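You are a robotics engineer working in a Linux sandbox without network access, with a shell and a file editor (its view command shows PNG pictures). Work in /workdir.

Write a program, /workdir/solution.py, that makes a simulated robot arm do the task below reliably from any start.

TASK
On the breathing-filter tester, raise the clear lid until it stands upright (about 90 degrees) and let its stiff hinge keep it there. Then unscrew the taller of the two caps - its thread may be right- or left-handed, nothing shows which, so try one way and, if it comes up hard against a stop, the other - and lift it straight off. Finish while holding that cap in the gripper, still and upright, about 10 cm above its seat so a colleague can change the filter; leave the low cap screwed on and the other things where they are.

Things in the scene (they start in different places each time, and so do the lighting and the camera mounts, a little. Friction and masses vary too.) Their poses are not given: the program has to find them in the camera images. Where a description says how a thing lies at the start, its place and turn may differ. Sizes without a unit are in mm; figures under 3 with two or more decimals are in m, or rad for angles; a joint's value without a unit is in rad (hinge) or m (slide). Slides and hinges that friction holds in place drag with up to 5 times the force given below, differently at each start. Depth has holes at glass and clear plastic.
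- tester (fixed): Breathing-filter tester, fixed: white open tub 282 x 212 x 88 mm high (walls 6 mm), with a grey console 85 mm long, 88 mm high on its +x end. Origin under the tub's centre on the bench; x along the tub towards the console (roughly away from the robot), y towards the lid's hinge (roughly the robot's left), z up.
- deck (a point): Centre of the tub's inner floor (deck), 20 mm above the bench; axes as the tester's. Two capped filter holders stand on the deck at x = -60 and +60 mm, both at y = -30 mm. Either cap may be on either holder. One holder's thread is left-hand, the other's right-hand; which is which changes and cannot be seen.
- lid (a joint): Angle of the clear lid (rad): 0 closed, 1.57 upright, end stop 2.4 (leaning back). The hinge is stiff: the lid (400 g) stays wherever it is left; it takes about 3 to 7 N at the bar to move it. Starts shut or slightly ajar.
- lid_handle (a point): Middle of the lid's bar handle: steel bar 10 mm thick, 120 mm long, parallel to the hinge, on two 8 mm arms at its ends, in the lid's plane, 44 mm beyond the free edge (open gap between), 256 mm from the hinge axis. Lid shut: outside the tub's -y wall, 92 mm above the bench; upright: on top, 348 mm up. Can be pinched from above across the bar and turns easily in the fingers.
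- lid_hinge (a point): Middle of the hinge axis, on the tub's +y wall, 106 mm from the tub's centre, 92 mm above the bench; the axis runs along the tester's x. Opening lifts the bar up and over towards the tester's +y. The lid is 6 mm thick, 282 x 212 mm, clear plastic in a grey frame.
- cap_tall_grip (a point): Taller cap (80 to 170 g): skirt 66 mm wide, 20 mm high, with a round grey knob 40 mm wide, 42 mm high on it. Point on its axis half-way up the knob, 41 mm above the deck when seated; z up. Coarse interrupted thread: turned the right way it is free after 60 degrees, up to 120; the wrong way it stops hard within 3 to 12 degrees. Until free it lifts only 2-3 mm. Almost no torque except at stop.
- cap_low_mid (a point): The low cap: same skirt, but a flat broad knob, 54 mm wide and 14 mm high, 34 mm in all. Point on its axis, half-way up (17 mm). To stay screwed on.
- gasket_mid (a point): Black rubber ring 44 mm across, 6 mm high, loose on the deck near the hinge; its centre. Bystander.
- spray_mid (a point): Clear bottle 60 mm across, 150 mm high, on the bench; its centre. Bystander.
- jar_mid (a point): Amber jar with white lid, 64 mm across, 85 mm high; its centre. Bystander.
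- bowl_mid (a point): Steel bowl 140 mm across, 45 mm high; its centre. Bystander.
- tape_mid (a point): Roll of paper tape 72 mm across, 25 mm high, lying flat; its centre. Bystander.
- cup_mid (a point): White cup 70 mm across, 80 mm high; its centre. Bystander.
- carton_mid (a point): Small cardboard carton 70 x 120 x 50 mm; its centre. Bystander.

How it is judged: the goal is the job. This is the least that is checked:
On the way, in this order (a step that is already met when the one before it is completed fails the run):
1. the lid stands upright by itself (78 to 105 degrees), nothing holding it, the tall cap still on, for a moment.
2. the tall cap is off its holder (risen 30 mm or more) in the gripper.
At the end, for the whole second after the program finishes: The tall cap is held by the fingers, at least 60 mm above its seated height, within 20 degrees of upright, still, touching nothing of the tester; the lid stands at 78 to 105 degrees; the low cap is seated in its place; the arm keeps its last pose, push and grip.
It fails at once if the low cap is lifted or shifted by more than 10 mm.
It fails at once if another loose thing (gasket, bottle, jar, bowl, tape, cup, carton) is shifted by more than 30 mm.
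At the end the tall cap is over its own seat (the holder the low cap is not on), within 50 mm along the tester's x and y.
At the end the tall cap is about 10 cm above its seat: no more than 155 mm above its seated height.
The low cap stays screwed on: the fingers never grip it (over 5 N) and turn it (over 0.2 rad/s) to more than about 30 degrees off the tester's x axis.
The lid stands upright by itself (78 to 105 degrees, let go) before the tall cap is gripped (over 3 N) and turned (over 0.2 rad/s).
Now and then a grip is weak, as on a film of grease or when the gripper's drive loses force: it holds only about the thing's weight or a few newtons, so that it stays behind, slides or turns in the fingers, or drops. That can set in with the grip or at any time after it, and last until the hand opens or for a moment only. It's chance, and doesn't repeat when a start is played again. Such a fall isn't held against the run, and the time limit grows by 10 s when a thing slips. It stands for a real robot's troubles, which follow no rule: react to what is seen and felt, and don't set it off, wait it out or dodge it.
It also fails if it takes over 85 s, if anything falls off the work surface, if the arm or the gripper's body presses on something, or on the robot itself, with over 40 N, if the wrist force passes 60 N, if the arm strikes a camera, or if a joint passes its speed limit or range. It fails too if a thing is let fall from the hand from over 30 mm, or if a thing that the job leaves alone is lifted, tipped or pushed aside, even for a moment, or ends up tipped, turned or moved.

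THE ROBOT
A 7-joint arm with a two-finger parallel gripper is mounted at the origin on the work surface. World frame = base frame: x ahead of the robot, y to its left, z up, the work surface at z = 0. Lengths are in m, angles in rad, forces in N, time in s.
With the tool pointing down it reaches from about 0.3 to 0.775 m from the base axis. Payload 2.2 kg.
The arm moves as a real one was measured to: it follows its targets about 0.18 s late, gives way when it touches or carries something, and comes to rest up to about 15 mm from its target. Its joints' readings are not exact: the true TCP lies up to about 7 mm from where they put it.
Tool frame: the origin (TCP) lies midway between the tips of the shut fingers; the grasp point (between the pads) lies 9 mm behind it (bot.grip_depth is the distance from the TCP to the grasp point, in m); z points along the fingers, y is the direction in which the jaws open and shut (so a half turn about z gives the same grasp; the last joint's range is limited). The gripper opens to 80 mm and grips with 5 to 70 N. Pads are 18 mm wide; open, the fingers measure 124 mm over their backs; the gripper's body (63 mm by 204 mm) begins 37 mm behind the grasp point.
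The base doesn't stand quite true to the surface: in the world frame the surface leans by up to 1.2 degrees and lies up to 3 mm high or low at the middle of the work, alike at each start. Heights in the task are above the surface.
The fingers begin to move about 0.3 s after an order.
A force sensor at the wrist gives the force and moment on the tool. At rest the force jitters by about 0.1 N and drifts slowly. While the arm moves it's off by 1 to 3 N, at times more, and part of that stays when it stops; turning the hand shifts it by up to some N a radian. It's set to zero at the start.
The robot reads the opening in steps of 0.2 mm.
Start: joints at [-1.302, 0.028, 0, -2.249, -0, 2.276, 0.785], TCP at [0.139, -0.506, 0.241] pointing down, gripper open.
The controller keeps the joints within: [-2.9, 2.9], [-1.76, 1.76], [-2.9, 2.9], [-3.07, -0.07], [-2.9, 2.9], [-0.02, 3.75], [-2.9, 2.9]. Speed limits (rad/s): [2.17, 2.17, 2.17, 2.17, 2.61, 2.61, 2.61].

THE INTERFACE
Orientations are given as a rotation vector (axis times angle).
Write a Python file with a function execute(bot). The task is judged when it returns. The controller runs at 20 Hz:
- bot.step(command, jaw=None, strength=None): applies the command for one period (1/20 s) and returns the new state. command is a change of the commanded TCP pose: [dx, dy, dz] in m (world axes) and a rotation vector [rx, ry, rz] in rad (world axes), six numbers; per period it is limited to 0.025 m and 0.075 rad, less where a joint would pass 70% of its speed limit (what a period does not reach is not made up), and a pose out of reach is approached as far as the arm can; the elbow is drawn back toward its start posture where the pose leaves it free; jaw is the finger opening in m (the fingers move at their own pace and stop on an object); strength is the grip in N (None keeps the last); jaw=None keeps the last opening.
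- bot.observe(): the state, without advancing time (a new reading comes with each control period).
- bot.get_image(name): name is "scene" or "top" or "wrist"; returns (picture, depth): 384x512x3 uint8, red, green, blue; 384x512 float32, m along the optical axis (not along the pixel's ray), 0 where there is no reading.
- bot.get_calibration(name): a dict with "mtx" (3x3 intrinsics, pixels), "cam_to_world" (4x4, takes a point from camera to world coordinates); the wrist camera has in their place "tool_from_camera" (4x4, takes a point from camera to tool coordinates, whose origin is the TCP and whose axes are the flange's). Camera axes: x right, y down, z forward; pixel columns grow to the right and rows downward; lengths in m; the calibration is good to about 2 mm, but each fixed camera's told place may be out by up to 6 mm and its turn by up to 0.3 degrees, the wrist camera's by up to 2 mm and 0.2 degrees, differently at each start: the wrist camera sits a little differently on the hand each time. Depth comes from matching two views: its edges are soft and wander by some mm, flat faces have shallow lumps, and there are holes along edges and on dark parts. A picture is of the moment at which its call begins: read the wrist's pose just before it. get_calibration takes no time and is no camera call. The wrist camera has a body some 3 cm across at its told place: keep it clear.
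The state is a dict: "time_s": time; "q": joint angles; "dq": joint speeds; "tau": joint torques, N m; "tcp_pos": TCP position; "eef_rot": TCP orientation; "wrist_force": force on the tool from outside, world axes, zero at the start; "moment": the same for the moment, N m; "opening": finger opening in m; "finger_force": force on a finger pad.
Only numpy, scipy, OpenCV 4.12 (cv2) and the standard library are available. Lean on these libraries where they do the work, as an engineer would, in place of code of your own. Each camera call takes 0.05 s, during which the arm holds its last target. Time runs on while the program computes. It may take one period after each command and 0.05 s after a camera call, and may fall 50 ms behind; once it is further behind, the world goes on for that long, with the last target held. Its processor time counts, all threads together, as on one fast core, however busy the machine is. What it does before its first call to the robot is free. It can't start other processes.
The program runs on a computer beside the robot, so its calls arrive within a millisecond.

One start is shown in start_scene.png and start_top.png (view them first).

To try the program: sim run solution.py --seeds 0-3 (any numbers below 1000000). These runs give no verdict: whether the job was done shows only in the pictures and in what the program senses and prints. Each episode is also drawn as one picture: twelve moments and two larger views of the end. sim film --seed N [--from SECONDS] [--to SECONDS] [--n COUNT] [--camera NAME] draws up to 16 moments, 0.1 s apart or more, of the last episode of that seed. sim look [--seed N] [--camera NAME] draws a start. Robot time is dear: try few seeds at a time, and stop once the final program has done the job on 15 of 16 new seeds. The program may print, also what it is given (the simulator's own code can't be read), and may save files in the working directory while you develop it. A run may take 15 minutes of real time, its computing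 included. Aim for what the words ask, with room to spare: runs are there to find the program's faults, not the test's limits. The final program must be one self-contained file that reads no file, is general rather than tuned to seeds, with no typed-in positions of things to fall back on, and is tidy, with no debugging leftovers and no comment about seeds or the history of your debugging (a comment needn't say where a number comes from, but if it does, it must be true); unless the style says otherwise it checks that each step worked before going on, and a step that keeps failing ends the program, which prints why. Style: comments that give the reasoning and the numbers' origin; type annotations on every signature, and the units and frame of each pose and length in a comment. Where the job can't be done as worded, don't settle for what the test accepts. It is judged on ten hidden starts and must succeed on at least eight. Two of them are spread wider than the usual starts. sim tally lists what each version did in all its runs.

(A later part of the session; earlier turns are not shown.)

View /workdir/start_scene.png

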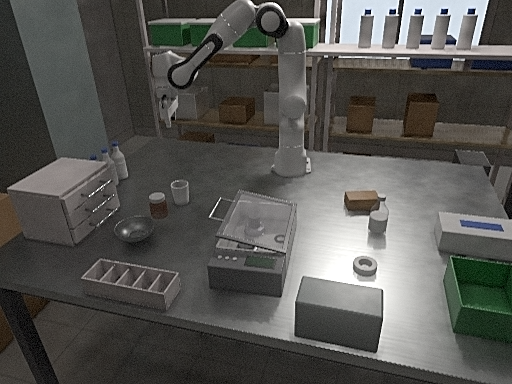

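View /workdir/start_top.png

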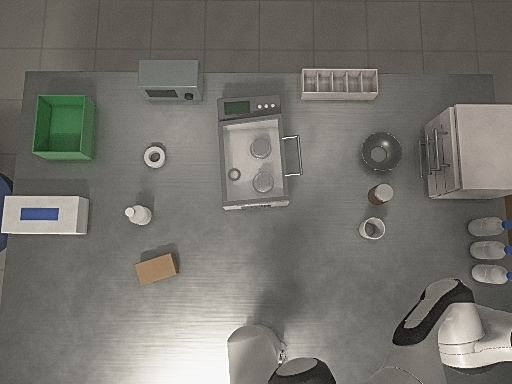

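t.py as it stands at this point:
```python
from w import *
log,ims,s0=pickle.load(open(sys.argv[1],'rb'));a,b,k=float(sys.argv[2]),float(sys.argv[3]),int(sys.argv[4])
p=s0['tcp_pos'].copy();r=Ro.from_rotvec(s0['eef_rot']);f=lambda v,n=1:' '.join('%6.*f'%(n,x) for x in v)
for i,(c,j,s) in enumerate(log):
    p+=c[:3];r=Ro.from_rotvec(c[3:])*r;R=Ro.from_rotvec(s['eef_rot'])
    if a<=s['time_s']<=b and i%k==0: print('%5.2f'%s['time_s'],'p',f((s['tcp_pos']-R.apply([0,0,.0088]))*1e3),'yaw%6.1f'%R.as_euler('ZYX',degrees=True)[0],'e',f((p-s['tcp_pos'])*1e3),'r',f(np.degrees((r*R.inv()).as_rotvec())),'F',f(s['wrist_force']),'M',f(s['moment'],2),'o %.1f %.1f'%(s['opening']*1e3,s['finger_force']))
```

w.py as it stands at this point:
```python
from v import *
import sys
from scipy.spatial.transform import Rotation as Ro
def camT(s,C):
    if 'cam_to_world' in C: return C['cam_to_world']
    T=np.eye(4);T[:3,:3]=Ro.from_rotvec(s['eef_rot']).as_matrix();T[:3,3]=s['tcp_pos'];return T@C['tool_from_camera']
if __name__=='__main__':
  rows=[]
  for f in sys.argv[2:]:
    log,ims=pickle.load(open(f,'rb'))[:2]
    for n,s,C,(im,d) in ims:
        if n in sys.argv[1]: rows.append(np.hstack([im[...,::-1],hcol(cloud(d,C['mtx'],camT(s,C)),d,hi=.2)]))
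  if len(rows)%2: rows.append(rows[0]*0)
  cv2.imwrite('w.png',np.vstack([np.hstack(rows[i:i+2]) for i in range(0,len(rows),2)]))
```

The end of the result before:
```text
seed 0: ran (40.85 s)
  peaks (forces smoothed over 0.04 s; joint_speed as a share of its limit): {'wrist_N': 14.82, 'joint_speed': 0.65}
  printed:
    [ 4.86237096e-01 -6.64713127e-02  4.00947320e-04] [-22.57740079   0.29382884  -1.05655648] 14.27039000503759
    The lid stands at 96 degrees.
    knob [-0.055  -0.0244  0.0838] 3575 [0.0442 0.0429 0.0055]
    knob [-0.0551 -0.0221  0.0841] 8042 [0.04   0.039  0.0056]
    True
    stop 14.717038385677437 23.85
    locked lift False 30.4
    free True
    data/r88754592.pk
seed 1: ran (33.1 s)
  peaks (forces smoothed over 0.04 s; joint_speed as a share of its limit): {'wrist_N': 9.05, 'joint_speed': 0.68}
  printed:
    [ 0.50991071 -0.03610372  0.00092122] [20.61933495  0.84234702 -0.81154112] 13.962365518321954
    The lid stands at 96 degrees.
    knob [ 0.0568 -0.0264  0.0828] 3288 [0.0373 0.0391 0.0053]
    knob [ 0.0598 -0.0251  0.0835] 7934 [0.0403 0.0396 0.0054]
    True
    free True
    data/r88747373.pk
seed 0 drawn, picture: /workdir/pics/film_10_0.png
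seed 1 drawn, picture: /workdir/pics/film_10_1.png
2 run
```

```bash
cd /workdir; python3 t.py data/r88754592.pk 0 22 6; python3 t.py data/r88754592.pk 22 25 2;python3 t.py data/r88754592.pk 25 41 4; python3 w.py wrist data/r88754592.pk
```

View /workdir/pics/film_10_1.png

View /workdir/w.png

```text
 0.10 p  139.5 -506.4  250.8 yaw -74.6 e    0.7    0.8    0.1 r    0.0    0.0    0.1 F   -0.0   -0.1    0.1 M  -0.00  -0.01  -0.01 o 80.5 0.0
 0.40 p  148.9 -502.4  250.2 yaw -73.5 e   22.1   29.8    5.1 r   -0.0    0.1    4.4 F   -2.3   -0.8    0.9 M  -0.10   0.10  -0.01 o 78.4 0.0
 0.70 p  202.9 -458.5  253.8 yaw -65.8 e   30.3   54.9   11.2 r   -0.2   -0.1    8.5 F   -2.5   -0.8    0.1 M  -0.08   0.05   0.00 o 49.9 0.0
 1.00 p  276.6 -378.6  267.2 yaw -52.6 e   31.2   58.3    9.0 r    0.6   -0.8    9.2 F   -0.1    0.2   -1.4 M  -0.02   0.01   0.01 o 36.0 0.0
 1.30 p  349.4 -290.2  279.3 yaw -39.0 e   27.4   47.7    6.9 r    1.2   -0.6    8.3 F   -3.1   -0.5   -0.3 M   0.02  -0.01   0.01 o 36.0 0.0
 1.60 p  400.8 -216.3  284.7 yaw -27.9 e   24.8   24.1    9.0 r    1.9   -0.1    5.6 F   -0.6    1.9    0.3 M   0.08  -0.02   0.00 o 36.0 0.0
 1.90 p  429.4 -181.7  295.4 yaw -22.3 e    9.9   -1.3   -0.2 r    2.6    0.6    1.8 F   -0.2    0.3    0.3 M   0.07  -0.02   0.01 o 36.0 0.0
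 2.20 p  435.5 -182.9  293.4 yaw -22.0 e    5.7   -3.2    0.9 r    1.7    0.5    1.0 F   -1.9   -0.5    0.1 M  -0.02   0.04   0.02 o 36.0 0.0
 2.50 p  438.2 -185.8  292.3 yaw -22.2 e    4.8   -3.4    1.6 r    0.7    0.7    0.9 F   -1.5   -0.3   -0.1 M  -0.05   0.03   0.01 o 36.0 0.0
 2.80 p  440.0 -186.9  292.4 yaw -22.2 e    3.3   -5.0    1.2 r   -0.3    1.1    0.7 F   -0.8   -0.2   -0.4 M  -0.06   0.02   0.01 o 36.0 0.0
 3.10 p  439.6 -189.3  292.1 yaw -21.7 e    3.5   -4.0    1.1 r   -0.5    1.1   -0.2 F   -0.7    0.3    0.1 M  -0.05   0.02   0.02 o 36.0 0.0
 3.45 p  439.2 -190.4  290.1 yaw -21.7 e    2.2   -4.7  -33.4 r   -0.9    0.7   -0.9 F   -1.9   -0.0    1.6 M   0.01   0.06   0.01 o 36.0 0.0
 3.75 p  440.2 -196.8  228.3 yaw -22.4 e   -3.1   -1.1  -42.0 r   -0.9    0.2   -0.7 F   -1.1   -0.4   -0.5 M  -0.01   0.01   0.01 o 36.0 0.0
 4.05 p  438.0 -197.6  177.3 yaw -22.6 e   -2.7    0.6   -7.1 r   -1.4   -0.7   -0.5 F   -0.9   -0.4   -0.2 M  -0.00  -0.00   0.00 o 36.0 0.0
 4.35 p  436.3 -196.1  166.5 yaw -22.6 e   -3.9    0.2  -10.6 r   -0.9   -0.2   -0.4 F   -1.1   -0.8   -0.6 M   0.03   0.02   0.01 o 36.0 0.0
 4.65 p  433.6 -195.2  157.2 yaw -22.7 e   -2.1   -0.6   -2.8 r   -0.8   -0.1   -0.4 F   -1.0   -0.2   -0.2 M   0.03   0.03   0.01 o 36.0 0.0
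 4.95 p  433.4 -195.4  156.9 yaw -22.7 e   -1.9   -0.4   -1.7 r   -0.7   -0.1   -0.3 F   -1.1   -0.1    0.0 M   0.03   0.02   0.02 o 36.0 0.0
 5.25 p  433.4 -195.4  156.9 yaw -22.7 e   -1.8   -0.3   -0.8 r   -0.5   -0.1   -0.3 F   -1.4   -0.6    0.0 M   0.03   0.03   0.01 o 36.0 0.0
 5.55 p  433.3 -195.5  156.8 yaw -22.7 e   -1.6   -0.2    0.1 r   -0.3   -0.1   -0.2 F   -1.2   -0.4    0.4 M   0.03   0.02   0.00 o 36.0 0.0
 5.85 p  433.3 -195.6  156.8 yaw -22.7 e   -1.4    0.0    0.8 r   -0.1   -0.2   -0.2 F   -1.2   -0.3   -0.0 M   0.02   0.02   0.02 o 36.0 0.0
 6.15 p  433.2 -195.8  156.8 yaw -22.7 e   -1.3    0.2    0.8 r    0.1   -0.2   -0.1 F   -1.1   -0.3    0.0 M   0.03   0.01   0.01 o 29.9 0.0
 6.45 p  435.1 -191.3  156.6 yaw -22.2 e   -3.0   -3.8    0.9 r    0.3   -0.3   -0.6 F    0.2    0.5   -1.8 M   0.12  -0.28   0.09 o 8.9 70.0
 6.75 p  435.1 -191.3  156.6 yaw -22.2 e   -2.5   -2.8    3.3 r    0.5   -0.3   -0.9 F    0.7    1.8   -0.2 M   0.45  -0.34   0.05 o 8.9 70.0
 7.05 p  435.1 -191.2  156.7 yaw -22.3 e   -0.7    1.0   16.3 r    0.6   -0.4   -1.1 F    1.1   -0.5   -4.3 M  -0.00  -0.46   0.11 o 8.9 70.0
 7.35 p  435.9 -189.7  163.5 yaw -22.3 e    2.5    7.6   32.0 r    0.7   -0.4   -1.3 F    1.1   -1.8   -6.3 M  -0.49  -0.24   0.11 o 8.9 70.0
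 7.65 p  438.9 -182.8  186.8 yaw -22.3 e    5.6   14.0   36.6 r    0.8   -0.9   -1.6 F   -1.4   -3.6   -8.4 M  -1.22   0.05   0.10 o 8.9 70.0
 7.95 p  444.0 -171.0  215.8 yaw -22.5 e    8.7   21.3   38.2 r    1.1   -1.2   -1.5 F   -3.1   -5.9   -6.1 M  -1.87   0.54   0.14 o 8.9 70.0
 8.25 p  451.6 -153.1  247.6 yaw -22.6 e   11.6   28.3   36.8 r    1.4   -1.2   -1.4 F   -2.3   -6.2   -6.6 M  -1.61   0.58   0.31 o 8.9 70.0
 8.55 p  461.9 -128.9  278.8 yaw -22.7 e   13.9   34.0   33.1 r    1.8   -1.2   -1.3 F   -3.6   -7.8   -4.7 M  -1.98   0.89   0.13 o 8.9 70.0
 8.85 p  474.4  -99.1  306.6 yaw -22.7 e   15.5   38.1   27.7 r    2.1   -1.0   -1.2 F   -6.1   -6.4   -3.0 M  -1.97   1.04   0.13 o 8.9 70.0
 9.15 p  488.7  -64.9  329.2 yaw -22.7 e   15.8   39.1   21.1 r    2.3   -0.5   -1.1 F    0.2   -6.6   -4.8 M  -1.81   0.16   0.12 o 8.9 70.0
 9.45 p  503.0  -30.8  344.1 yaw -22.6 e   16.2   37.9   14.7 r    2.5    0.4   -1.1 F   -1.1   -6.7   -2.8 M  -1.91   0.31   0.09 o 8.9 70.0
 9.75 p  515.8   -0.3  352.1 yaw -22.7 e   16.1   36.3   10.3 r    2.4    0.3   -1.0 F   -2.4   -7.3   -2.5 M  -1.93   0.45   0.11 o 8.9 70.0
10.05 p  527.0   26.6  355.5 yaw -22.7 e   14.3   32.0    7.2 r    2.0    0.2   -0.9 F   -3.0   -5.3   -2.3 M  -1.90   0.53   0.11 o 8.9 70.0
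10.35 p  535.6   47.2  355.9 yaw -22.7 e   11.8   25.9    5.9 r    1.4    0.1   -0.8 F   -2.8   -7.3   -1.8 M  -1.90   0.50   0.11 o 8.9 70.0
10.65 p  540.9   60.0  355.2 yaw -22.7 e    8.5   17.6    6.0 r    0.8   -0.0   -0.7 F   -2.0   -6.8   -0.7 M  -1.92   0.42   0.12 o 8.9 70.0
10.95 p  541.9   62.6  354.9 yaw -22.7 e    7.0   13.8    6.4 r    0.2   -0.2   -0.6 F   -2.3   -6.0   -1.4 M  -1.83   0.39   0.12 o 8.9 70.0
11.25 p  541.9   62.6  355.0 yaw -22.7 e    6.6   12.3    6.0 r    0.1   -0.2   -0.5 F   -1.9   -5.5   -1.6 M  -1.65   0.28   0.09 o 8.9 70.0
11.55 p  541.9   62.6  355.0 yaw -22.6 e    6.4   10.9    5.6 r    0.1   -0.3   -0.5 F   -1.6   -4.7   -1.4 M  -1.49   0.25   0.06 o 8.9 70.0
11.85 p  542.7   64.6  356.4 yaw -22.5 e    5.5    7.9    3.9 r   -0.0   -0.1   -0.6 F   -1.5   -1.4    0.6 M  -0.05  -0.01   0.00 o 15.3 0.0
12.15 p  542.9   72.2  358.2 yaw -22.3 e    5.3    0.3    2.0 r   -0.2    0.3   -1.0 F   -1.0   -0.2   -0.1 M   0.03   0.01   0.02 o 35.8 0.0
12.45 p  543.9   71.0  360.8 yaw -22.5 e    4.3    0.3   32.8 r   -0.4    0.6   -0.9 F   -2.5   -0.1   -0.5 M   0.03   0.01   0.02 o 36.0 0.0
12.75 p  548.3   70.3  410.0 yaw -22.7 e   -1.1   -1.5   17.9 r   -0.5    0.5   -0.7 F   -2.6   -0.9    2.3 M   0.01  -0.03   0.01 o 36.0 0.0
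13.05 p  547.0   67.9  425.3 yaw -23.0 e   -1.5   -1.7    1.2 r   -0.5    0.7   -0.3 F   -1.1   -0.6    0.3 M   0.01  -0.01  -0.00 o 36.0 0.0
13.35 p  546.6   66.3  425.1 yaw -23.1 e   -2.6   -2.2   -1.0 r   -0.6    0.5    0.2 F   -1.0   -0.4    0.3 M   0.01   0.02   0.01 o 36.0 0.0
13.65 p  546.7   65.2  425.0 yaw -23.2 e   -4.3   -3.1   -3.5 r   -0.7    0.5    0.7 F   -1.4   -0.1   -0.0 M   0.01   0.01   0.01 o 36.0 0.0
13.95 p  545.5   64.2  422.3 yaw -23.3 e   -4.8   -3.9   -3.4 r   -0.8    0.1    1.3 F   -1.9   -0.2    0.3 M   0.01  -0.01   0.00 o 36.0 0.0
14.30 p  544.5   61.7  418.3 yaw -22.7 e  -11.3  -18.4   -3.0 r   -0.6   -2.4    5.5 F   -1.0    1.0    0.5 M   0.08  -0.00  -0.01 o 36.0 0.0
14.60 p  540.1   26.7  412.3 yaw -12.7 e  -33.2  -42.7   -2.7 r   -0.2   -6.0   12.7 F   -1.1    1.5    0.0 M   0.09   0.08   0.00 o 51.8 0.0
14.90 p  511.4  -49.0  410.3 yaw   5.6 e  -33.5  -28.6   -6.6 r    1.4   -6.1   13.2 F   -3.2   -2.2   -1.5 M  -0.09   0.35   0.00 o 69.8 0.0
15.20 p  478.8 -100.9  403.2 yaw  20.6 e  -13.4    2.4   -4.3 r    1.3   -3.3    5.7 F   -1.8   -2.8   -0.8 M  -0.30   0.54  -0.01 o 70.0 0.0
15.50 p  469.9 -101.4  384.8 yaw  24.9 e   -3.2    7.5  -41.2 r    1.0   -1.3    1.2 F   -1.2   -1.8    1.9 M  -0.23   0.51   0.02 o 70.0 0.0
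15.80 p  468.3  -92.6  311.9 yaw  24.5 e    1.3    2.0  -58.4 r    0.2   -0.4    0.3 F   -0.8   -0.0    0.3 M  -0.24   0.56   0.01 o 70.0 0.0
16.10 p  469.9  -86.6  225.3 yaw  23.3 e    2.4   -3.4  -29.1 r   -0.7   -0.5    0.3 F   -0.5   -1.2   -1.4 M  -0.23   0.57   0.03 o 70.0 0.0
16.40 p  470.2  -89.8  190.2 yaw  22.9 e    4.9   -1.5    5.4 r    0.1   -1.3    0.6 F   -2.2   -1.5   -0.8 M  -0.22   0.56   0.01 o 70.0 0.0
16.70 p  472.2  -89.6  191.7 yaw  23.0 e    4.7   -2.0    7.0 r    0.5   -1.1    0.4 F   -1.8   -0.7   -0.6 M  -0.20   0.53   0.02 o 70.0 0.0
17.00 p  474.6  -90.8  194.2 yaw  23.0 e    3.7   -1.3    7.7 r    0.9   -0.7    0.3 F   -1.6   -1.3   -0.4 M  -0.20   0.55   0.01 o 70.0 0.0
17.30 p  476.9  -92.1  196.6 yaw  22.9 e    2.3    0.3    8.7 r    1.3   -0.1    0.3 F   -2.0   -1.2   -0.5 M  -0.21   0.56   0.01 o 70.0 0.0
17.65 p  478.4  -92.0  198.8 yaw  22.9 e   -1.2    1.6    6.5 r    1.2   -0.1    0.1 F   -1.6   -1.0   -1.0 M  -0.21   0.53   0.01 o 70.0 0.0
17.95 p  466.4  -82.1  184.6 yaw  21.6 e  -32.3   13.1  -43.3 r   -0.8   -0.2    0.8 F   -1.1    1.4    2.6 M  -0.25   0.41  -0.00 o 70.0 0.0
18.25 p  430.4  -64.8  132.7 yaw  21.6 e   -4.2   -0.8   -4.2 r   -1.4   -0.8    1.2 F   -3.8   -1.8   -2.3 M  -0.22   0.66   0.05 o 70.0 0.0
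18.55 p  428.8  -64.3  128.3 yaw  22.7 e   -3.6   -2.1   -2.3 r   -0.5   -0.7    0.7 F   -1.6   -1.1    0.1 M  -0.20   0.52   0.00 o 70.0 0.0
18.85 p  427.6  -64.4  127.5 yaw  22.9 e   -3.0   -3.5   -3.9 r   -0.4   -0.3    0.5 F   -1.7   -0.8   -0.5 M  -0.19   0.54   0.02 o 70.0 0.0
19.15 p  426.1  -66.0  125.4 yaw  22.8 e   -1.0   -2.4   -3.0 r   -0.3   -0.3    0.4 F   -1.4   -1.5   -0.3 M  -0.21   0.53   0.01 o 70.0 0.0
19.45 p  425.8  -66.1  124.7 yaw  22.8 e    0.5   -2.3   -2.3 r   -0.3   -0.4    0.3 F   -1.7   -1.0   -0.4 M  -0.20   0.53   0.01 o 70.0 0.0
19.80 p  424.4  -65.6  122.8 yaw  22.6 e    3.3   -2.5  -11.3 r   -0.3   -0.4    0.4 F   -1.7   -0.8   -0.1 M  -0.21   0.48   0.02 o 70.0 0.0
20.10 p  420.9  -64.2  108.2 yaw  22.3 e    9.9   -3.7  -20.0 r   -0.4   -0.5    0.7 F   -1.0   -2.1   -0.4 M  -0.18   0.54   0.02 o 70.0 0.0
20.40 p  423.2  -64.3   85.1 yaw  22.5 e   10.5   -3.7  -15.5 r   -0.4   -0.7    0.7 F   -1.6   -1.0   -0.1 M  -0.20   0.54   0.02 o 70.0 0.0
20.70 p  427.6  -65.4   70.7 yaw  22.8 e    8.1   -2.5   -2.8 r   -0.4   -1.0    0.3 F   -1.0   -1.1   -1.3 M  -0.19   0.52   0.02 o 70.0 0.0
21.00 p  430.3  -65.6   70.4 yaw  22.9 e    4.4   -1.6    0.4 r   -0.3   -0.9    0.1 F   -1.8   -1.2   -0.3 M  -0.20   0.52   0.02 o 70.0 0.0
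21.30 p  430.3  -65.8   70.5 yaw  22.9 e    2.5   -0.6    3.0 r   -0.1   -1.0   -0.0 F   -1.6   -0.8   -0.3 M  -0.18   0.53   0.02 o 70.0 0.0
21.60 p  430.3  -65.8   70.5 yaw  22.9 e    0.7    0.3    5.7 r    0.0   -1.1   -0.2 F   -1.4   -1.1   -0.2 M  -0.20   0.54   0.00 o 70.0 0.0
21.90 p  430.7  -65.9   71.1 yaw  22.9 e   -1.6    1.2    7.7 r    0.1   -1.0   -0.4 F   -1.8   -1.0   -0.1 M  -0.20   0.52   0.02 o 70.0 0.0
22.00 p  431.1  -65.9   71.8 yaw  22.9 e   -2.0    1.2    7.0 r    0.2   -0.9   -0.4 F   -1.9   -0.8    0.1 M  -0.19   0.54   0.02 o 70.0 0.0
22.10 p  431.5  -65.9   72.5 yaw  22.9 e   -2.4    1.2    6.3 r    0.2   -0.8   -0.5 F   -1.6   -1.2    0.2 M  -0.20   0.53   0.01 o 70.0 0.0
22.20 p  431.7  -65.9   72.8 yaw  22.9 e   -2.6    1.3    6.0 r    0.3   -0.7   -0.5 F   -1.5   -1.0   -0.4 M  -0.20   0.54   0.02 o 70.0 0.0
22.30 p  431.7  -65.9   72.8 yaw  22.9 e   -2.7    1.3    6.0 r    0.3   -0.7   -0.6 F   -1.6   -0.9   -0.4 M  -0.21   0.54   0.01 o 63.8 0.0
22.40 p  431.7  -65.9   72.8 yaw  22.9 e   -2.7    1.3    6.0 r    0.4   -0.6   -0.7 F   -1.7   -1.0   -0.4 M  -0.20   0.53   0.02 o 54.3 0.0
22.50 p  431.7  -65.9   72.8 yaw  22.9 e   -2.7    1.3    6.0 r    0.4   -0.6   -0.7 F   -1.8   -0.0   -0.8 M   0.02   0.56   0.08 o 44.2 0.1
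22.60 p  432.0  -65.2   73.1 yaw  23.0 e   -2.9    0.5    5.7 r    0.4   -0.5   -0.9 F   -2.0   -0.1   -1.9 M  -0.06   0.67   0.06 o 39.2 49.9
22.70 p  432.0  -65.2   73.1 yaw  23.0 e   -2.9    0.5    5.7 r    0.5   -0.4   -0.9 F   -1.7   -0.3   -2.0 M  -0.08   0.65   0.04 o 39.2 49.9
22.95 p  432.0  -65.2   73.1 yaw  22.9 e   -2.9    0.5    5.7 r    0.5   -0.4   -0.8 F   -1.6   -0.5   -2.0 M  -0.11   0.65   0.04 o 39.2 49.9
23.05 p  432.0  -65.2   73.1 yaw  22.9 e   -2.9    0.5    5.7 r    0.5   -0.3   -0.3 F   -1.7   -0.6   -1.8 M  -0.13   0.63   0.03 o 39.2 49.9
23.15 p  432.0  -65.2   73.1 yaw  22.9 e   -2.9    0.6    5.7 r    0.5   -0.2    0.5 F   -1.6   -0.5   -2.0 M  -0.12   0.65   0.03 o 39.2 49.9
23.25 p  432.2  -65.1   73.1 yaw  23.2 e   -3.2    0.5    5.7 r    0.6   -0.2    1.4 F   -2.0   -0.1   -1.6 M   0.02   0.71   0.06 o 39.2 49.9
23.35 p  432.7  -64.5   73.1 yaw  24.1 e   -3.8   -0.1    5.7 r    0.8   -0.1    2.1 F   -1.5   -0.4   -1.9 M  -0.14   0.66   0.03 o 39.2 49.9
23.45 p  433.5  -63.7   72.9 yaw  25.4 e   -4.5   -0.8    5.9 r    1.1   -0.1    2.7 F   -2.1   -0.9   -1.6 M  -0.21   0.63   0.02 o 39.2 49.9
23.55 p  434.4  -63.1   72.7 yaw  26.8 e   -5.4   -1.4    6.1 r    1.2   -0.1    3.4 F   -1.3   -0.3   -0.3 M  -0.06   0.61   0.04 o 39.2 49.9
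23.65 p  435.3  -62.6   72.8 yaw  28.4 e   -6.3   -1.9    6.1 r    1.2   -0.1    4.1 F   -2.7   -0.7   -0.5 M  -0.09   0.60   0.04 o 39.2 49.9
23.75 p  435.7  -62.2   72.8 yaw  30.0 e   -6.7   -2.3    6.0 r    1.0   -0.2    4.9 F   -3.3   -0.0    0.9 M  -0.08   0.69  -0.09 o 39.2 49.9
23.85 p  435.6  -62.3   72.9 yaw  31.6 e   -6.7   -2.2    5.9 r    0.8   -0.4    6.2 F   -2.3    0.8    0.3 M  -0.11   0.60  -0.60 o 39.2 49.8
23.95 p  435.5  -62.4   73.0 yaw  32.9 e   -7.6   -2.6    6.0 r    0.5   -0.6    2.9 F   -1.5    1.2   -0.8 M  -0.01   0.50  -1.12 o 39.2 49.7
24.05 p  435.4  -62.9   73.2 yaw  32.9 e   -8.4   -2.7    5.9 r    0.1   -0.7   -1.9 F   -1.1    3.6   -1.5 M   0.48   0.29  -0.93 o 39.2 49.7
24.15 p  435.0  -63.2   73.4 yaw  31.9 e   -9.1   -2.9    5.9 r   -0.2   -0.7   -5.6 F    0.8    1.3   -1.0 M   0.10  -0.08  -0.42 o 39.2 49.8
24.25 p  433.9  -63.7   73.7 yaw  29.5 e   -9.2   -2.6    5.7 r   -0.5   -0.6   -5.6 F   -0.2    0.5   -1.4 M   0.07   0.49   0.05 o 39.2 49.9
24.35 p  431.3  -64.3   73.7 yaw  27.1 e   -8.0   -2.0    5.8 r   -0.4   -0.5   -3.5 F   -1.9   -0.5   -0.7 M  -0.11   0.60   0.03 o 39.2 49.9
24.45 p  429.0  -64.9   73.4 yaw  25.8 e   -6.4   -1.4    6.2 r   -0.2   -0.6   -2.5 F   -2.4   -0.8   -1.4 M  -0.09   0.62   0.04 o 39.2 49.9
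24.55 p  427.7  -65.3   73.3 yaw  25.1 e   -5.2   -0.9    6.6 r   -0.1   -0.6   -2.1 F   -0.9   -0.1   -1.4 M  -0.02   0.42   0.05 o 39.2 49.9
24.65 p  427.3  -66.1   73.5 yaw  24.6 e   -4.8    0.2    6.6 r    0.0   -0.6   -2.0 F   -2.2   -0.7   -0.2 M  -0.19   0.52   0.03 o 45.4 0.0
24.75 p  426.9  -67.4   73.8 yaw  24.2 e   -4.3    2.0    6.5 r    0.2   -0.6   -1.9 F   -2.2   -1.4   -0.5 M  -0.23   0.53   0.02 o 54.9 0.0
24.85 p  426.5  -67.9   73.9 yaw  23.8 e   -3.7    3.3    6.5 r    0.3   -0.7   -1.8 F   -1.5   -1.1   -0.6 M  -0.21   0.53   0.01 o 64.8 0.0
24.95 p  426.2  -67.8   73.9 yaw  23.4 e   -3.0    3.9    6.5 r    0.3   -0.7   -1.7 F   -1.5   -1.0   -0.6 M  -0.20   0.54   0.02 o 69.3 0.0
25.05 p  425.9  -67.3   74.0 yaw  23.2 e   -2.4    4.2    6.5 r    0.3   -0.7   -1.7 F   -1.4   -1.2   -0.6 M  -0.20   0.54   0.01 o 70.0 0.0
25.25 p  425.8  -66.5   74.1 yaw  22.8 e   -1.4    4.5    6.4 r    0.3   -0.7   -0.9 F   -1.3   -1.6   -0.4 M  -0.21   0.52   0.01 o 70.0 0.0
25.45 p  426.2  -65.8   74.5 yaw  23.0 e   -1.0    4.9    6.1 r    0.4   -0.6    4.1 F   -1.9   -1.1   -0.6 M  -0.21   0.56  -0.01 o 70.0 0.0
25.65 p  430.6  -61.3   75.1 yaw  27.4 e   -5.4    0.7    5.3 r    0.7   -0.4    9.4 F   -1.8   -1.0   -0.7 M  -0.23   0.52   0.01 o 70.0 0.0
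25.85 p  434.1  -58.1   74.6 yaw  37.0 e  -10.6   -4.3    5.5 r    0.9   -0.3   12.4 F   -1.1   -2.0    0.0 M  -0.30   0.48   0.01 o 70.0 0.0
26.05 p  432.7  -60.8   74.3 yaw  49.3 e  -11.2   -3.3    5.7 r    0.9   -0.3   14.1 F   -2.3   -2.9   -0.3 M  -0.45   0.37   0.02 o 70.0 0.0
26.25 p  426.1  -62.6   74.4 yaw  63.1 e   -5.7   -3.0    5.5 r    1.0   -0.6   14.7 F   -1.8   -3.0    0.4 M  -0.52   0.29   0.03 o 70.0 0.0
26.45 p  420.9  -62.3   75.8 yaw  77.5 e    1.2   -4.4    4.0 r    1.1   -0.6   14.1 F   -1.0   -3.1   -0.5 M  -0.58   0.17   0.05 o 70.0 0.0
26.65 p  421.4  -61.7   80.2 yaw  91.0 e    2.8   -5.8   -1.3 r    1.2   -0.0   12.5 F   -0.8   -1.3    0.1 M  -0.60   0.02   0.04 o 70.0 0.0
26.85 p  422.4  -62.4   83.5 yaw 102.4 e    3.3   -5.9   -6.5 r    1.1    0.6    9.7 F   -2.5   -2.3   -0.5 M  -0.59  -0.08   0.06 o 70.0 0.0
27.05 p  423.4  -63.9   81.9 yaw 110.1 e    3.7   -4.7   -6.9 r    1.1    0.8    5.7 F   -0.8   -3.0    0.0 M  -0.58  -0.15   0.06 o 70.0 0.0
27.25 p  424.8  -65.2   78.5 yaw 113.3 e    3.8   -3.4   -5.6 r    1.0    0.7    2.2 F   -0.3   -2.9   -1.0 M  -0.58  -0.20   0.05 o 70.0 0.0
27.45 p  426.3  -65.5   75.8 yaw 113.7 e    3.5   -2.8   -4.3 r    0.9    0.7    1.2 F   -0.3   -2.5   -0.0 M  -0.57  -0.21   0.05 o 70.0 0.0
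27.65 p  427.0  -65.5   74.3 yaw 113.6 e    3.3   -2.4   -3.3 r    0.7    0.6    0.5 F   -0.5   -2.5   -0.2 M  -0.59  -0.19   0.04 o 70.0 0.0
27.85 p  427.1  -65.8   74.0 yaw 113.6 e    3.5   -1.6   -2.9 r    0.5    0.7   -0.1 F   -0.8   -2.4   -0.3 M  -0.58  -0.18   0.05 o 70.0 0.0
28.05 p  427.2  -65.8   74.0 yaw 113.5 e    3.7   -1.0   -2.9 r    0.2    0.7   -0.7 F   -0.6   -2.4   -0.1 M  -0.60  -0.20   0.04 o 70.0 0.0
28.25 p  427.2  -65.6   74.1 yaw 113.3 e    3.9   -0.7   -2.8 r   -0.0    0.7   -1.1 F   -0.7   -2.6   -0.7 M  -0.61  -0.18   0.04 o 70.0 0.0
28.45 p  427.4  -64.8   74.1 yaw 112.7 e    4.0   -1.2   -2.8 r   -0.2    0.6   -1.1 F   -0.9   -2.5   -0.3 M  -0.59  -0.19   0.06 o 70.0 0.0
28.65 p  427.8  -64.1   74.2 yaw 112.3 e    3.6   -1.9   -2.9 r   -0.4    0.4   -0.9 F   -0.1   -2.6   -0.3 M  -0.59  -0.18   0.04 o 70.0 0.0
28.85 p  428.6  -64.0   74.4 yaw 112.0 e    2.8   -2.0   -3.1 r   -0.5    0.4   -0.6 F   -0.4   -2.6   -0.4 M  -0.60  -0.19   0.06 o 67.9 0.0
29.05 p  429.2  -63.8   74.5 yaw 111.9 e    2.2   -2.1   -3.2 r   -0.6    0.5   -0.4 F   -1.3   -2.3   -0.3 M  -0.60  -0.07   0.10 o 49.2 0.2
29.25 p  429.4  -63.9   74.5 yaw 111.9 e    2.0   -2.1   -3.2 r   -0.6    0.5   -0.3 F   -0.8   -2.4   -1.0 M  -0.62  -0.20   0.06 o 39.2 50.0
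29.45 p  429.5  -63.8   74.5 yaw 112.0 e    1.3   -2.4   -2.5 r   -0.6    0.5   -0.4 F   -0.6   -2.3   -0.9 M  -0.61  -0.21   0.06 o 39.2 50.0
29.65 p  429.5  -63.9   74.5 yaw 112.1 e    0.5   -2.6    0.8 r   -0.5    0.5   -0.4 F   -0.3   -2.2   -1.2 M  -0.56  -0.24   0.04 o 39.2 50.0
29.85 p  429.4  -64.2   74.6 yaw 112.1 e   -0.1   -2.5    7.0 r   -0.5    0.4   -0.4 F   -0.1   -1.8   -0.8 M  -0.50  -0.24   0.03 o 39.2 50.0
30.05 p  429.8  -65.1   75.7 yaw 112.1 e   -1.0   -1.5   14.1 r   -0.3    0.4   -0.4 F   -0.3   -2.2   -2.3 M  -0.70  -0.21   0.06 o 39.2 50.0
30.25 p  430.1  -65.6   77.2 yaw 112.0 e   -1.7   -0.7   20.7 r   -0.0    0.4   -0.4 F    0.9   -2.4  -10.7 M  -1.24  -0.77  -0.05 o 39.2 50.0
30.45 p  429.3  -65.4   77.2 yaw 112.0 e   -1.2   -0.7   25.8 r    0.1    0.2   -0.5 F    1.7   -2.6  -15.2 M  -1.53  -1.16  -0.09 o 39.2 50.0
30.65 p  429.1  -65.4   77.2 yaw 112.0 e   -1.3   -0.8   12.4 r    0.2    0.0   -0.5 F    1.8   -2.2  -15.0 M  -1.51  -1.15  -0.08 o 39.2 50.0
30.85 p  429.0  -65.5   77.1 yaw 112.0 e   -1.3   -0.7    6.0 r    0.3   -0.1   -0.5 F    0.8   -2.0   -7.8 M  -1.01  -0.69  -0.02 o 39.2 50.0
31.05 p  428.9  -65.5   77.1 yaw 111.9 e   -1.0   -0.5    4.5 r    0.3   -0.2   -0.4 F    0.2   -2.1   -6.6 M  -0.95  -0.57   0.03 o 39.2 50.0
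31.25 p  428.9  -65.6   77.1 yaw 111.9 e   -0.8   -0.4    3.3 r    0.3   -0.4   -0.4 F    0.2   -2.3   -6.0 M  -0.93  -0.49   0.02 o 39.2 50.0
31.45 p  428.9  -65.6   77.0 yaw 111.9 e   -0.6   -0.2    2.3 r    0.3   -0.5   -0.7 F   -0.0   -2.4   -5.0 M  -0.89  -0.44   0.03 o 39.2 50.0
31.65 p  429.0  -66.0   77.0 yaw 111.8 e   -0.6    0.3    1.7 r    0.3   -0.6   -2.3 F   -0.5   -2.0   -3.9 M  -0.75  -0.28   0.05 o 39.2 50.0
31.85 p  430.1  -66.5   77.0 yaw 110.6 e   -1.6    0.9    1.5 r    0.3   -0.5   -4.3 F   -0.8   -1.0   -1.8 M  -0.58  -0.17   0.03 o 39.2 50.0
32.05 p  430.1  -66.8   75.8 yaw 107.5 e   -1.6    1.2    2.6 r    0.1   -0.6   -5.5 F   -1.5   -1.4   -1.2 M  -0.57   0.11   0.12 o 39.2 50.0
32.25 p  430.4  -66.3   74.6 yaw 103.1 e   -2.0    0.8    4.0 r   -0.1   -0.7   -6.4 F   -2.3   -1.1    0.3 M  -0.25   0.38   0.20 o 39.2 50.0
32.45 p  430.7  -66.1   74.6 yaw  98.0 e   -2.5    0.6    4.2 r   -0.3   -0.7   -7.0 F   -3.7   -1.8    1.8 M  -0.39   0.52   0.25 o 39.2 50.0
32.65 p  430.4  -66.5   74.6 yaw  92.2 e   -2.6    1.2    4.5 r   -0.2   -0.7   -7.4 F   -3.1   -2.9    1.4 M  -0.41   0.56   0.26 o 39.2 50.0
32.85 p  430.3  -66.6   74.6 yaw  85.9 e   -2.8    1.3    4.8 r   -0.2   -0.6   -7.7 F   -3.5   -2.9    1.1 M  -0.40   0.66   0.24 o 39.2 50.0
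33.05 p  430.6  -66.5   74.8 yaw  79.3 e   -3.3    1.1    4.8 r   -0.2   -0.5   -7.8 F   -2.6   -1.8    1.1 M  -0.38   0.61   0.19 o 39.2 50.0
33.25 p  430.8  -66.3   74.9 yaw  72.5 e   -3.6    1.0    4.8 r   -0.2   -0.4   -7.9 F   -1.6   -1.5    1.2 M  -0.32   0.65   0.20 o 39.2 50.0
33.45 p  430.8  -66.3   75.0 yaw  65.6 e   -3.8    1.0    4.8 r   -0.2   -0.4   -7.8 F   -3.1   -0.7    1.2 M  -0.25   0.64   0.17 o 39.2 50.0
33.65 p  431.0  -66.5   75.1 yaw  58.7 e   -4.3    1.5    4.9 r   -0.2   -0.3   -7.6 F   -1.2   -1.6    1.3 M  -0.24   0.58   0.12 o 39.2 50.0
33.85 p  431.1  -67.1   75.3 yaw  52.0 e   -4.4    2.1    4.8 r   -0.2   -0.3   -7.3 F   -1.2   -2.3    1.1 M  -0.20   0.62   0.12 o 39.2 50.0
34.05 p  430.5  -67.4   75.5 yaw  45.7 e   -3.9    2.4    4.6 r   -0.2   -0.3   -6.9 F   -1.5   -1.3   -1.2 M  -0.37   0.57   0.06 o 39.2 50.0
34.25 p  429.8  -67.8   76.3 yaw  39.8 e   -3.2    2.8    3.8 r   -0.1   -0.3   -6.3 F   -2.1   -2.1   -1.8 M  -0.38   0.57   0.03 o 39.2 50.0
34.45 p  429.5  -68.0   77.6 yaw  34.6 e   -3.0    3.1    2.4 r   -0.0   -0.1   -5.6 F   -1.7   -1.4   -1.9 M  -0.36   0.56   0.01 o 39.2 50.0
34.65 p  428.5  -68.0   78.7 yaw  30.0 e   -2.1    3.1    1.3 r    0.0   -0.1   -4.8 F   -1.5   -1.1   -1.2 M  -0.30   0.58   0.01 o 39.2 50.0
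34.85 p  427.2  -67.8   79.4 yaw  26.5 e   -0.8    3.1    0.5 r    0.0   -0.1   -3.9 F   -1.5   -0.1   -1.7 M  -0.28   0.60   0.01 o 39.2 50.0
35.05 p  425.8  -67.6   79.8 yaw  23.9 e    0.5    3.0   -0.0 r   -0.0   -0.2   -2.9 F   -1.4   -1.2   -2.3 M  -0.25   0.61   0.02 o 39.2 50.0
35.25 p  424.8  -66.9   79.9 yaw  22.5 e    1.5    2.4   -0.2 r   -0.0   -0.2   -1.8 F   -1.9   -1.4   -1.3 M  -0.25   0.63   0.00 o 39.2 50.0
35.45 p  424.4  -65.8   79.9 yaw  22.2 e    1.8    1.4   -0.2 r   -0.1   -0.3   -1.4 F   -1.7   -1.4   -1.8 M  -0.25   0.60   0.01 o 39.2 50.0
35.80 p  424.3  -64.4   79.8 yaw  22.1 e    2.2    0.1   -0.5 r   -0.1   -0.3   -1.1 F   -0.8   -1.4   -1.9 M  -0.28   0.46  -0.01 o 39.2 50.0
36.00 p  424.2  -64.4   79.7 yaw  22.1 e    3.6   -0.0   -0.3 r   -0.1   -0.4   -0.8 F   -0.4   -1.5   -1.4 M  -0.29   0.32  -0.03 o 39.2 50.0
36.20 p  424.3  -64.3   79.7 yaw  22.2 e    5.1   -0.1    2.1 r   -0.1   -0.5   -0.7 F   -0.8   -1.6   -1.5 M  -0.26   0.39  -0.01 o 39.2 50.0
36.40 p  424.5  -64.3   79.8 yaw  22.2 e    6.6   -0.1    7.2 r    0.1   -0.6   -0.5 F   -1.5   -0.8   -2.1 M  -0.22   0.60   0.02 o 39.2 50.0
36.60 p  427.4  -65.5   81.0 yaw  22.4 e    5.1    1.2   13.8 r    0.5   -0.8   -0.4 F   -1.4   -0.4   -2.3 M  -0.23   0.65   0.02 o 39.2 50.0
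36.80 p  433.3  -66.3   86.5 yaw  22.5 e   -1.3    2.7   16.0 r    0.9   -0.7   -0.3 F   -3.5    0.3   -2.1 M   0.14   1.16   0.13 o 39.2 50.0
37.00 p  437.6  -66.1   94.0 yaw  22.6 e   -7.3    2.8   14.5 r    1.0   -0.3   -0.2 F   -0.4   -1.3   -1.2 M  -0.24   0.60   0.01 o 39.2 50.0
37.20 p  437.6  -66.7  100.6 yaw  22.5 e   -9.4    3.9   10.8 r    0.9    0.1   -0.2 F   -1.2   -2.1   -1.7 M  -0.24   0.61   0.00 o 39.2 50.0
37.40 p  434.8  -66.1  103.8 yaw  22.5 e   -8.9    4.0   11.4 r    0.8    0.1   -0.2 F   -1.2   -1.4   -1.8 M  -0.25   0.64   0.02 o 39.2 50.0
37.60 p  433.2  -65.7  107.7 yaw  22.7 e   -9.3    4.4   19.9 r    0.8   -0.1   -0.3 F   -1.9   -1.1   -2.9 M  -0.25   0.66   0.02 o 39.2 50.0
37.80 p  433.6  -65.4  119.8 yaw  22.9 e  -11.5    5.0   26.3 r    0.8   -0.2   -0.6 F   -1.9   -1.0   -2.1 M  -0.26   0.64   0.02 o 39.2 50.0
38.00 p  433.8  -64.3  139.0 yaw  23.0 e  -13.5    4.6   26.1 r    0.7   -0.1   -0.9 F   -0.9   -0.4   -2.2 M  -0.27   0.62   0.01 o 39.2 50.0
38.20 p  432.3  -61.2  159.1 yaw  22.9 e  -14.0    1.6   20.6 r    0.5    0.2   -1.0 F   -1.5   -1.3   -0.3 M  -0.25   0.61   0.00 o 39.2 50.0
38.40 p  429.3  -59.0  173.9 yaw  22.7 e  -12.1   -2.1   10.7 r    0.2    0.3   -0.9 F   -1.8   -1.7   -0.9 M  -0.24   0.61   0.02 o 39.2 50.0
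38.60 p  426.1  -60.5  179.0 yaw  22.4 e   -8.5   -2.2    4.0 r    0.1    0.3   -0.7 F   -2.0   -0.9   -2.1 M  -0.23   0.63   0.01 o 39.2 50.0
38.80 p  424.2  -63.8  178.0 yaw  22.2 e   -5.2    0.5    3.2 r    0.2    0.2   -0.4 F   -1.0   -1.0   -1.7 M  -0.25   0.63   0.01 o 39.2 50.0
39.00 p  423.9  -65.5  178.0 yaw  22.2 e   -3.1    2.9    1.8 r    0.2    0.1   -0.2 F   -1.6   -1.2   -1.9 M  -0.25   0.63   0.03 o 39.2 50.0
39.20 p  424.1  -64.3  178.0 yaw  22.3 e   -1.5    2.3    0.4 r    0.1    0.1   -0.2 F   -2.0   -0.6   -2.2 M  -0.23   0.63   0.01 o 39.2 50.0
39.40 p  424.4  -62.7  178.0 yaw  22.5 e    0.1    0.9   -1.1 r   -0.1    0.1   -0.3 F   -1.6   -1.2   -1.6 M  -0.25   0.62   0.01 o 39.2 50.0
```

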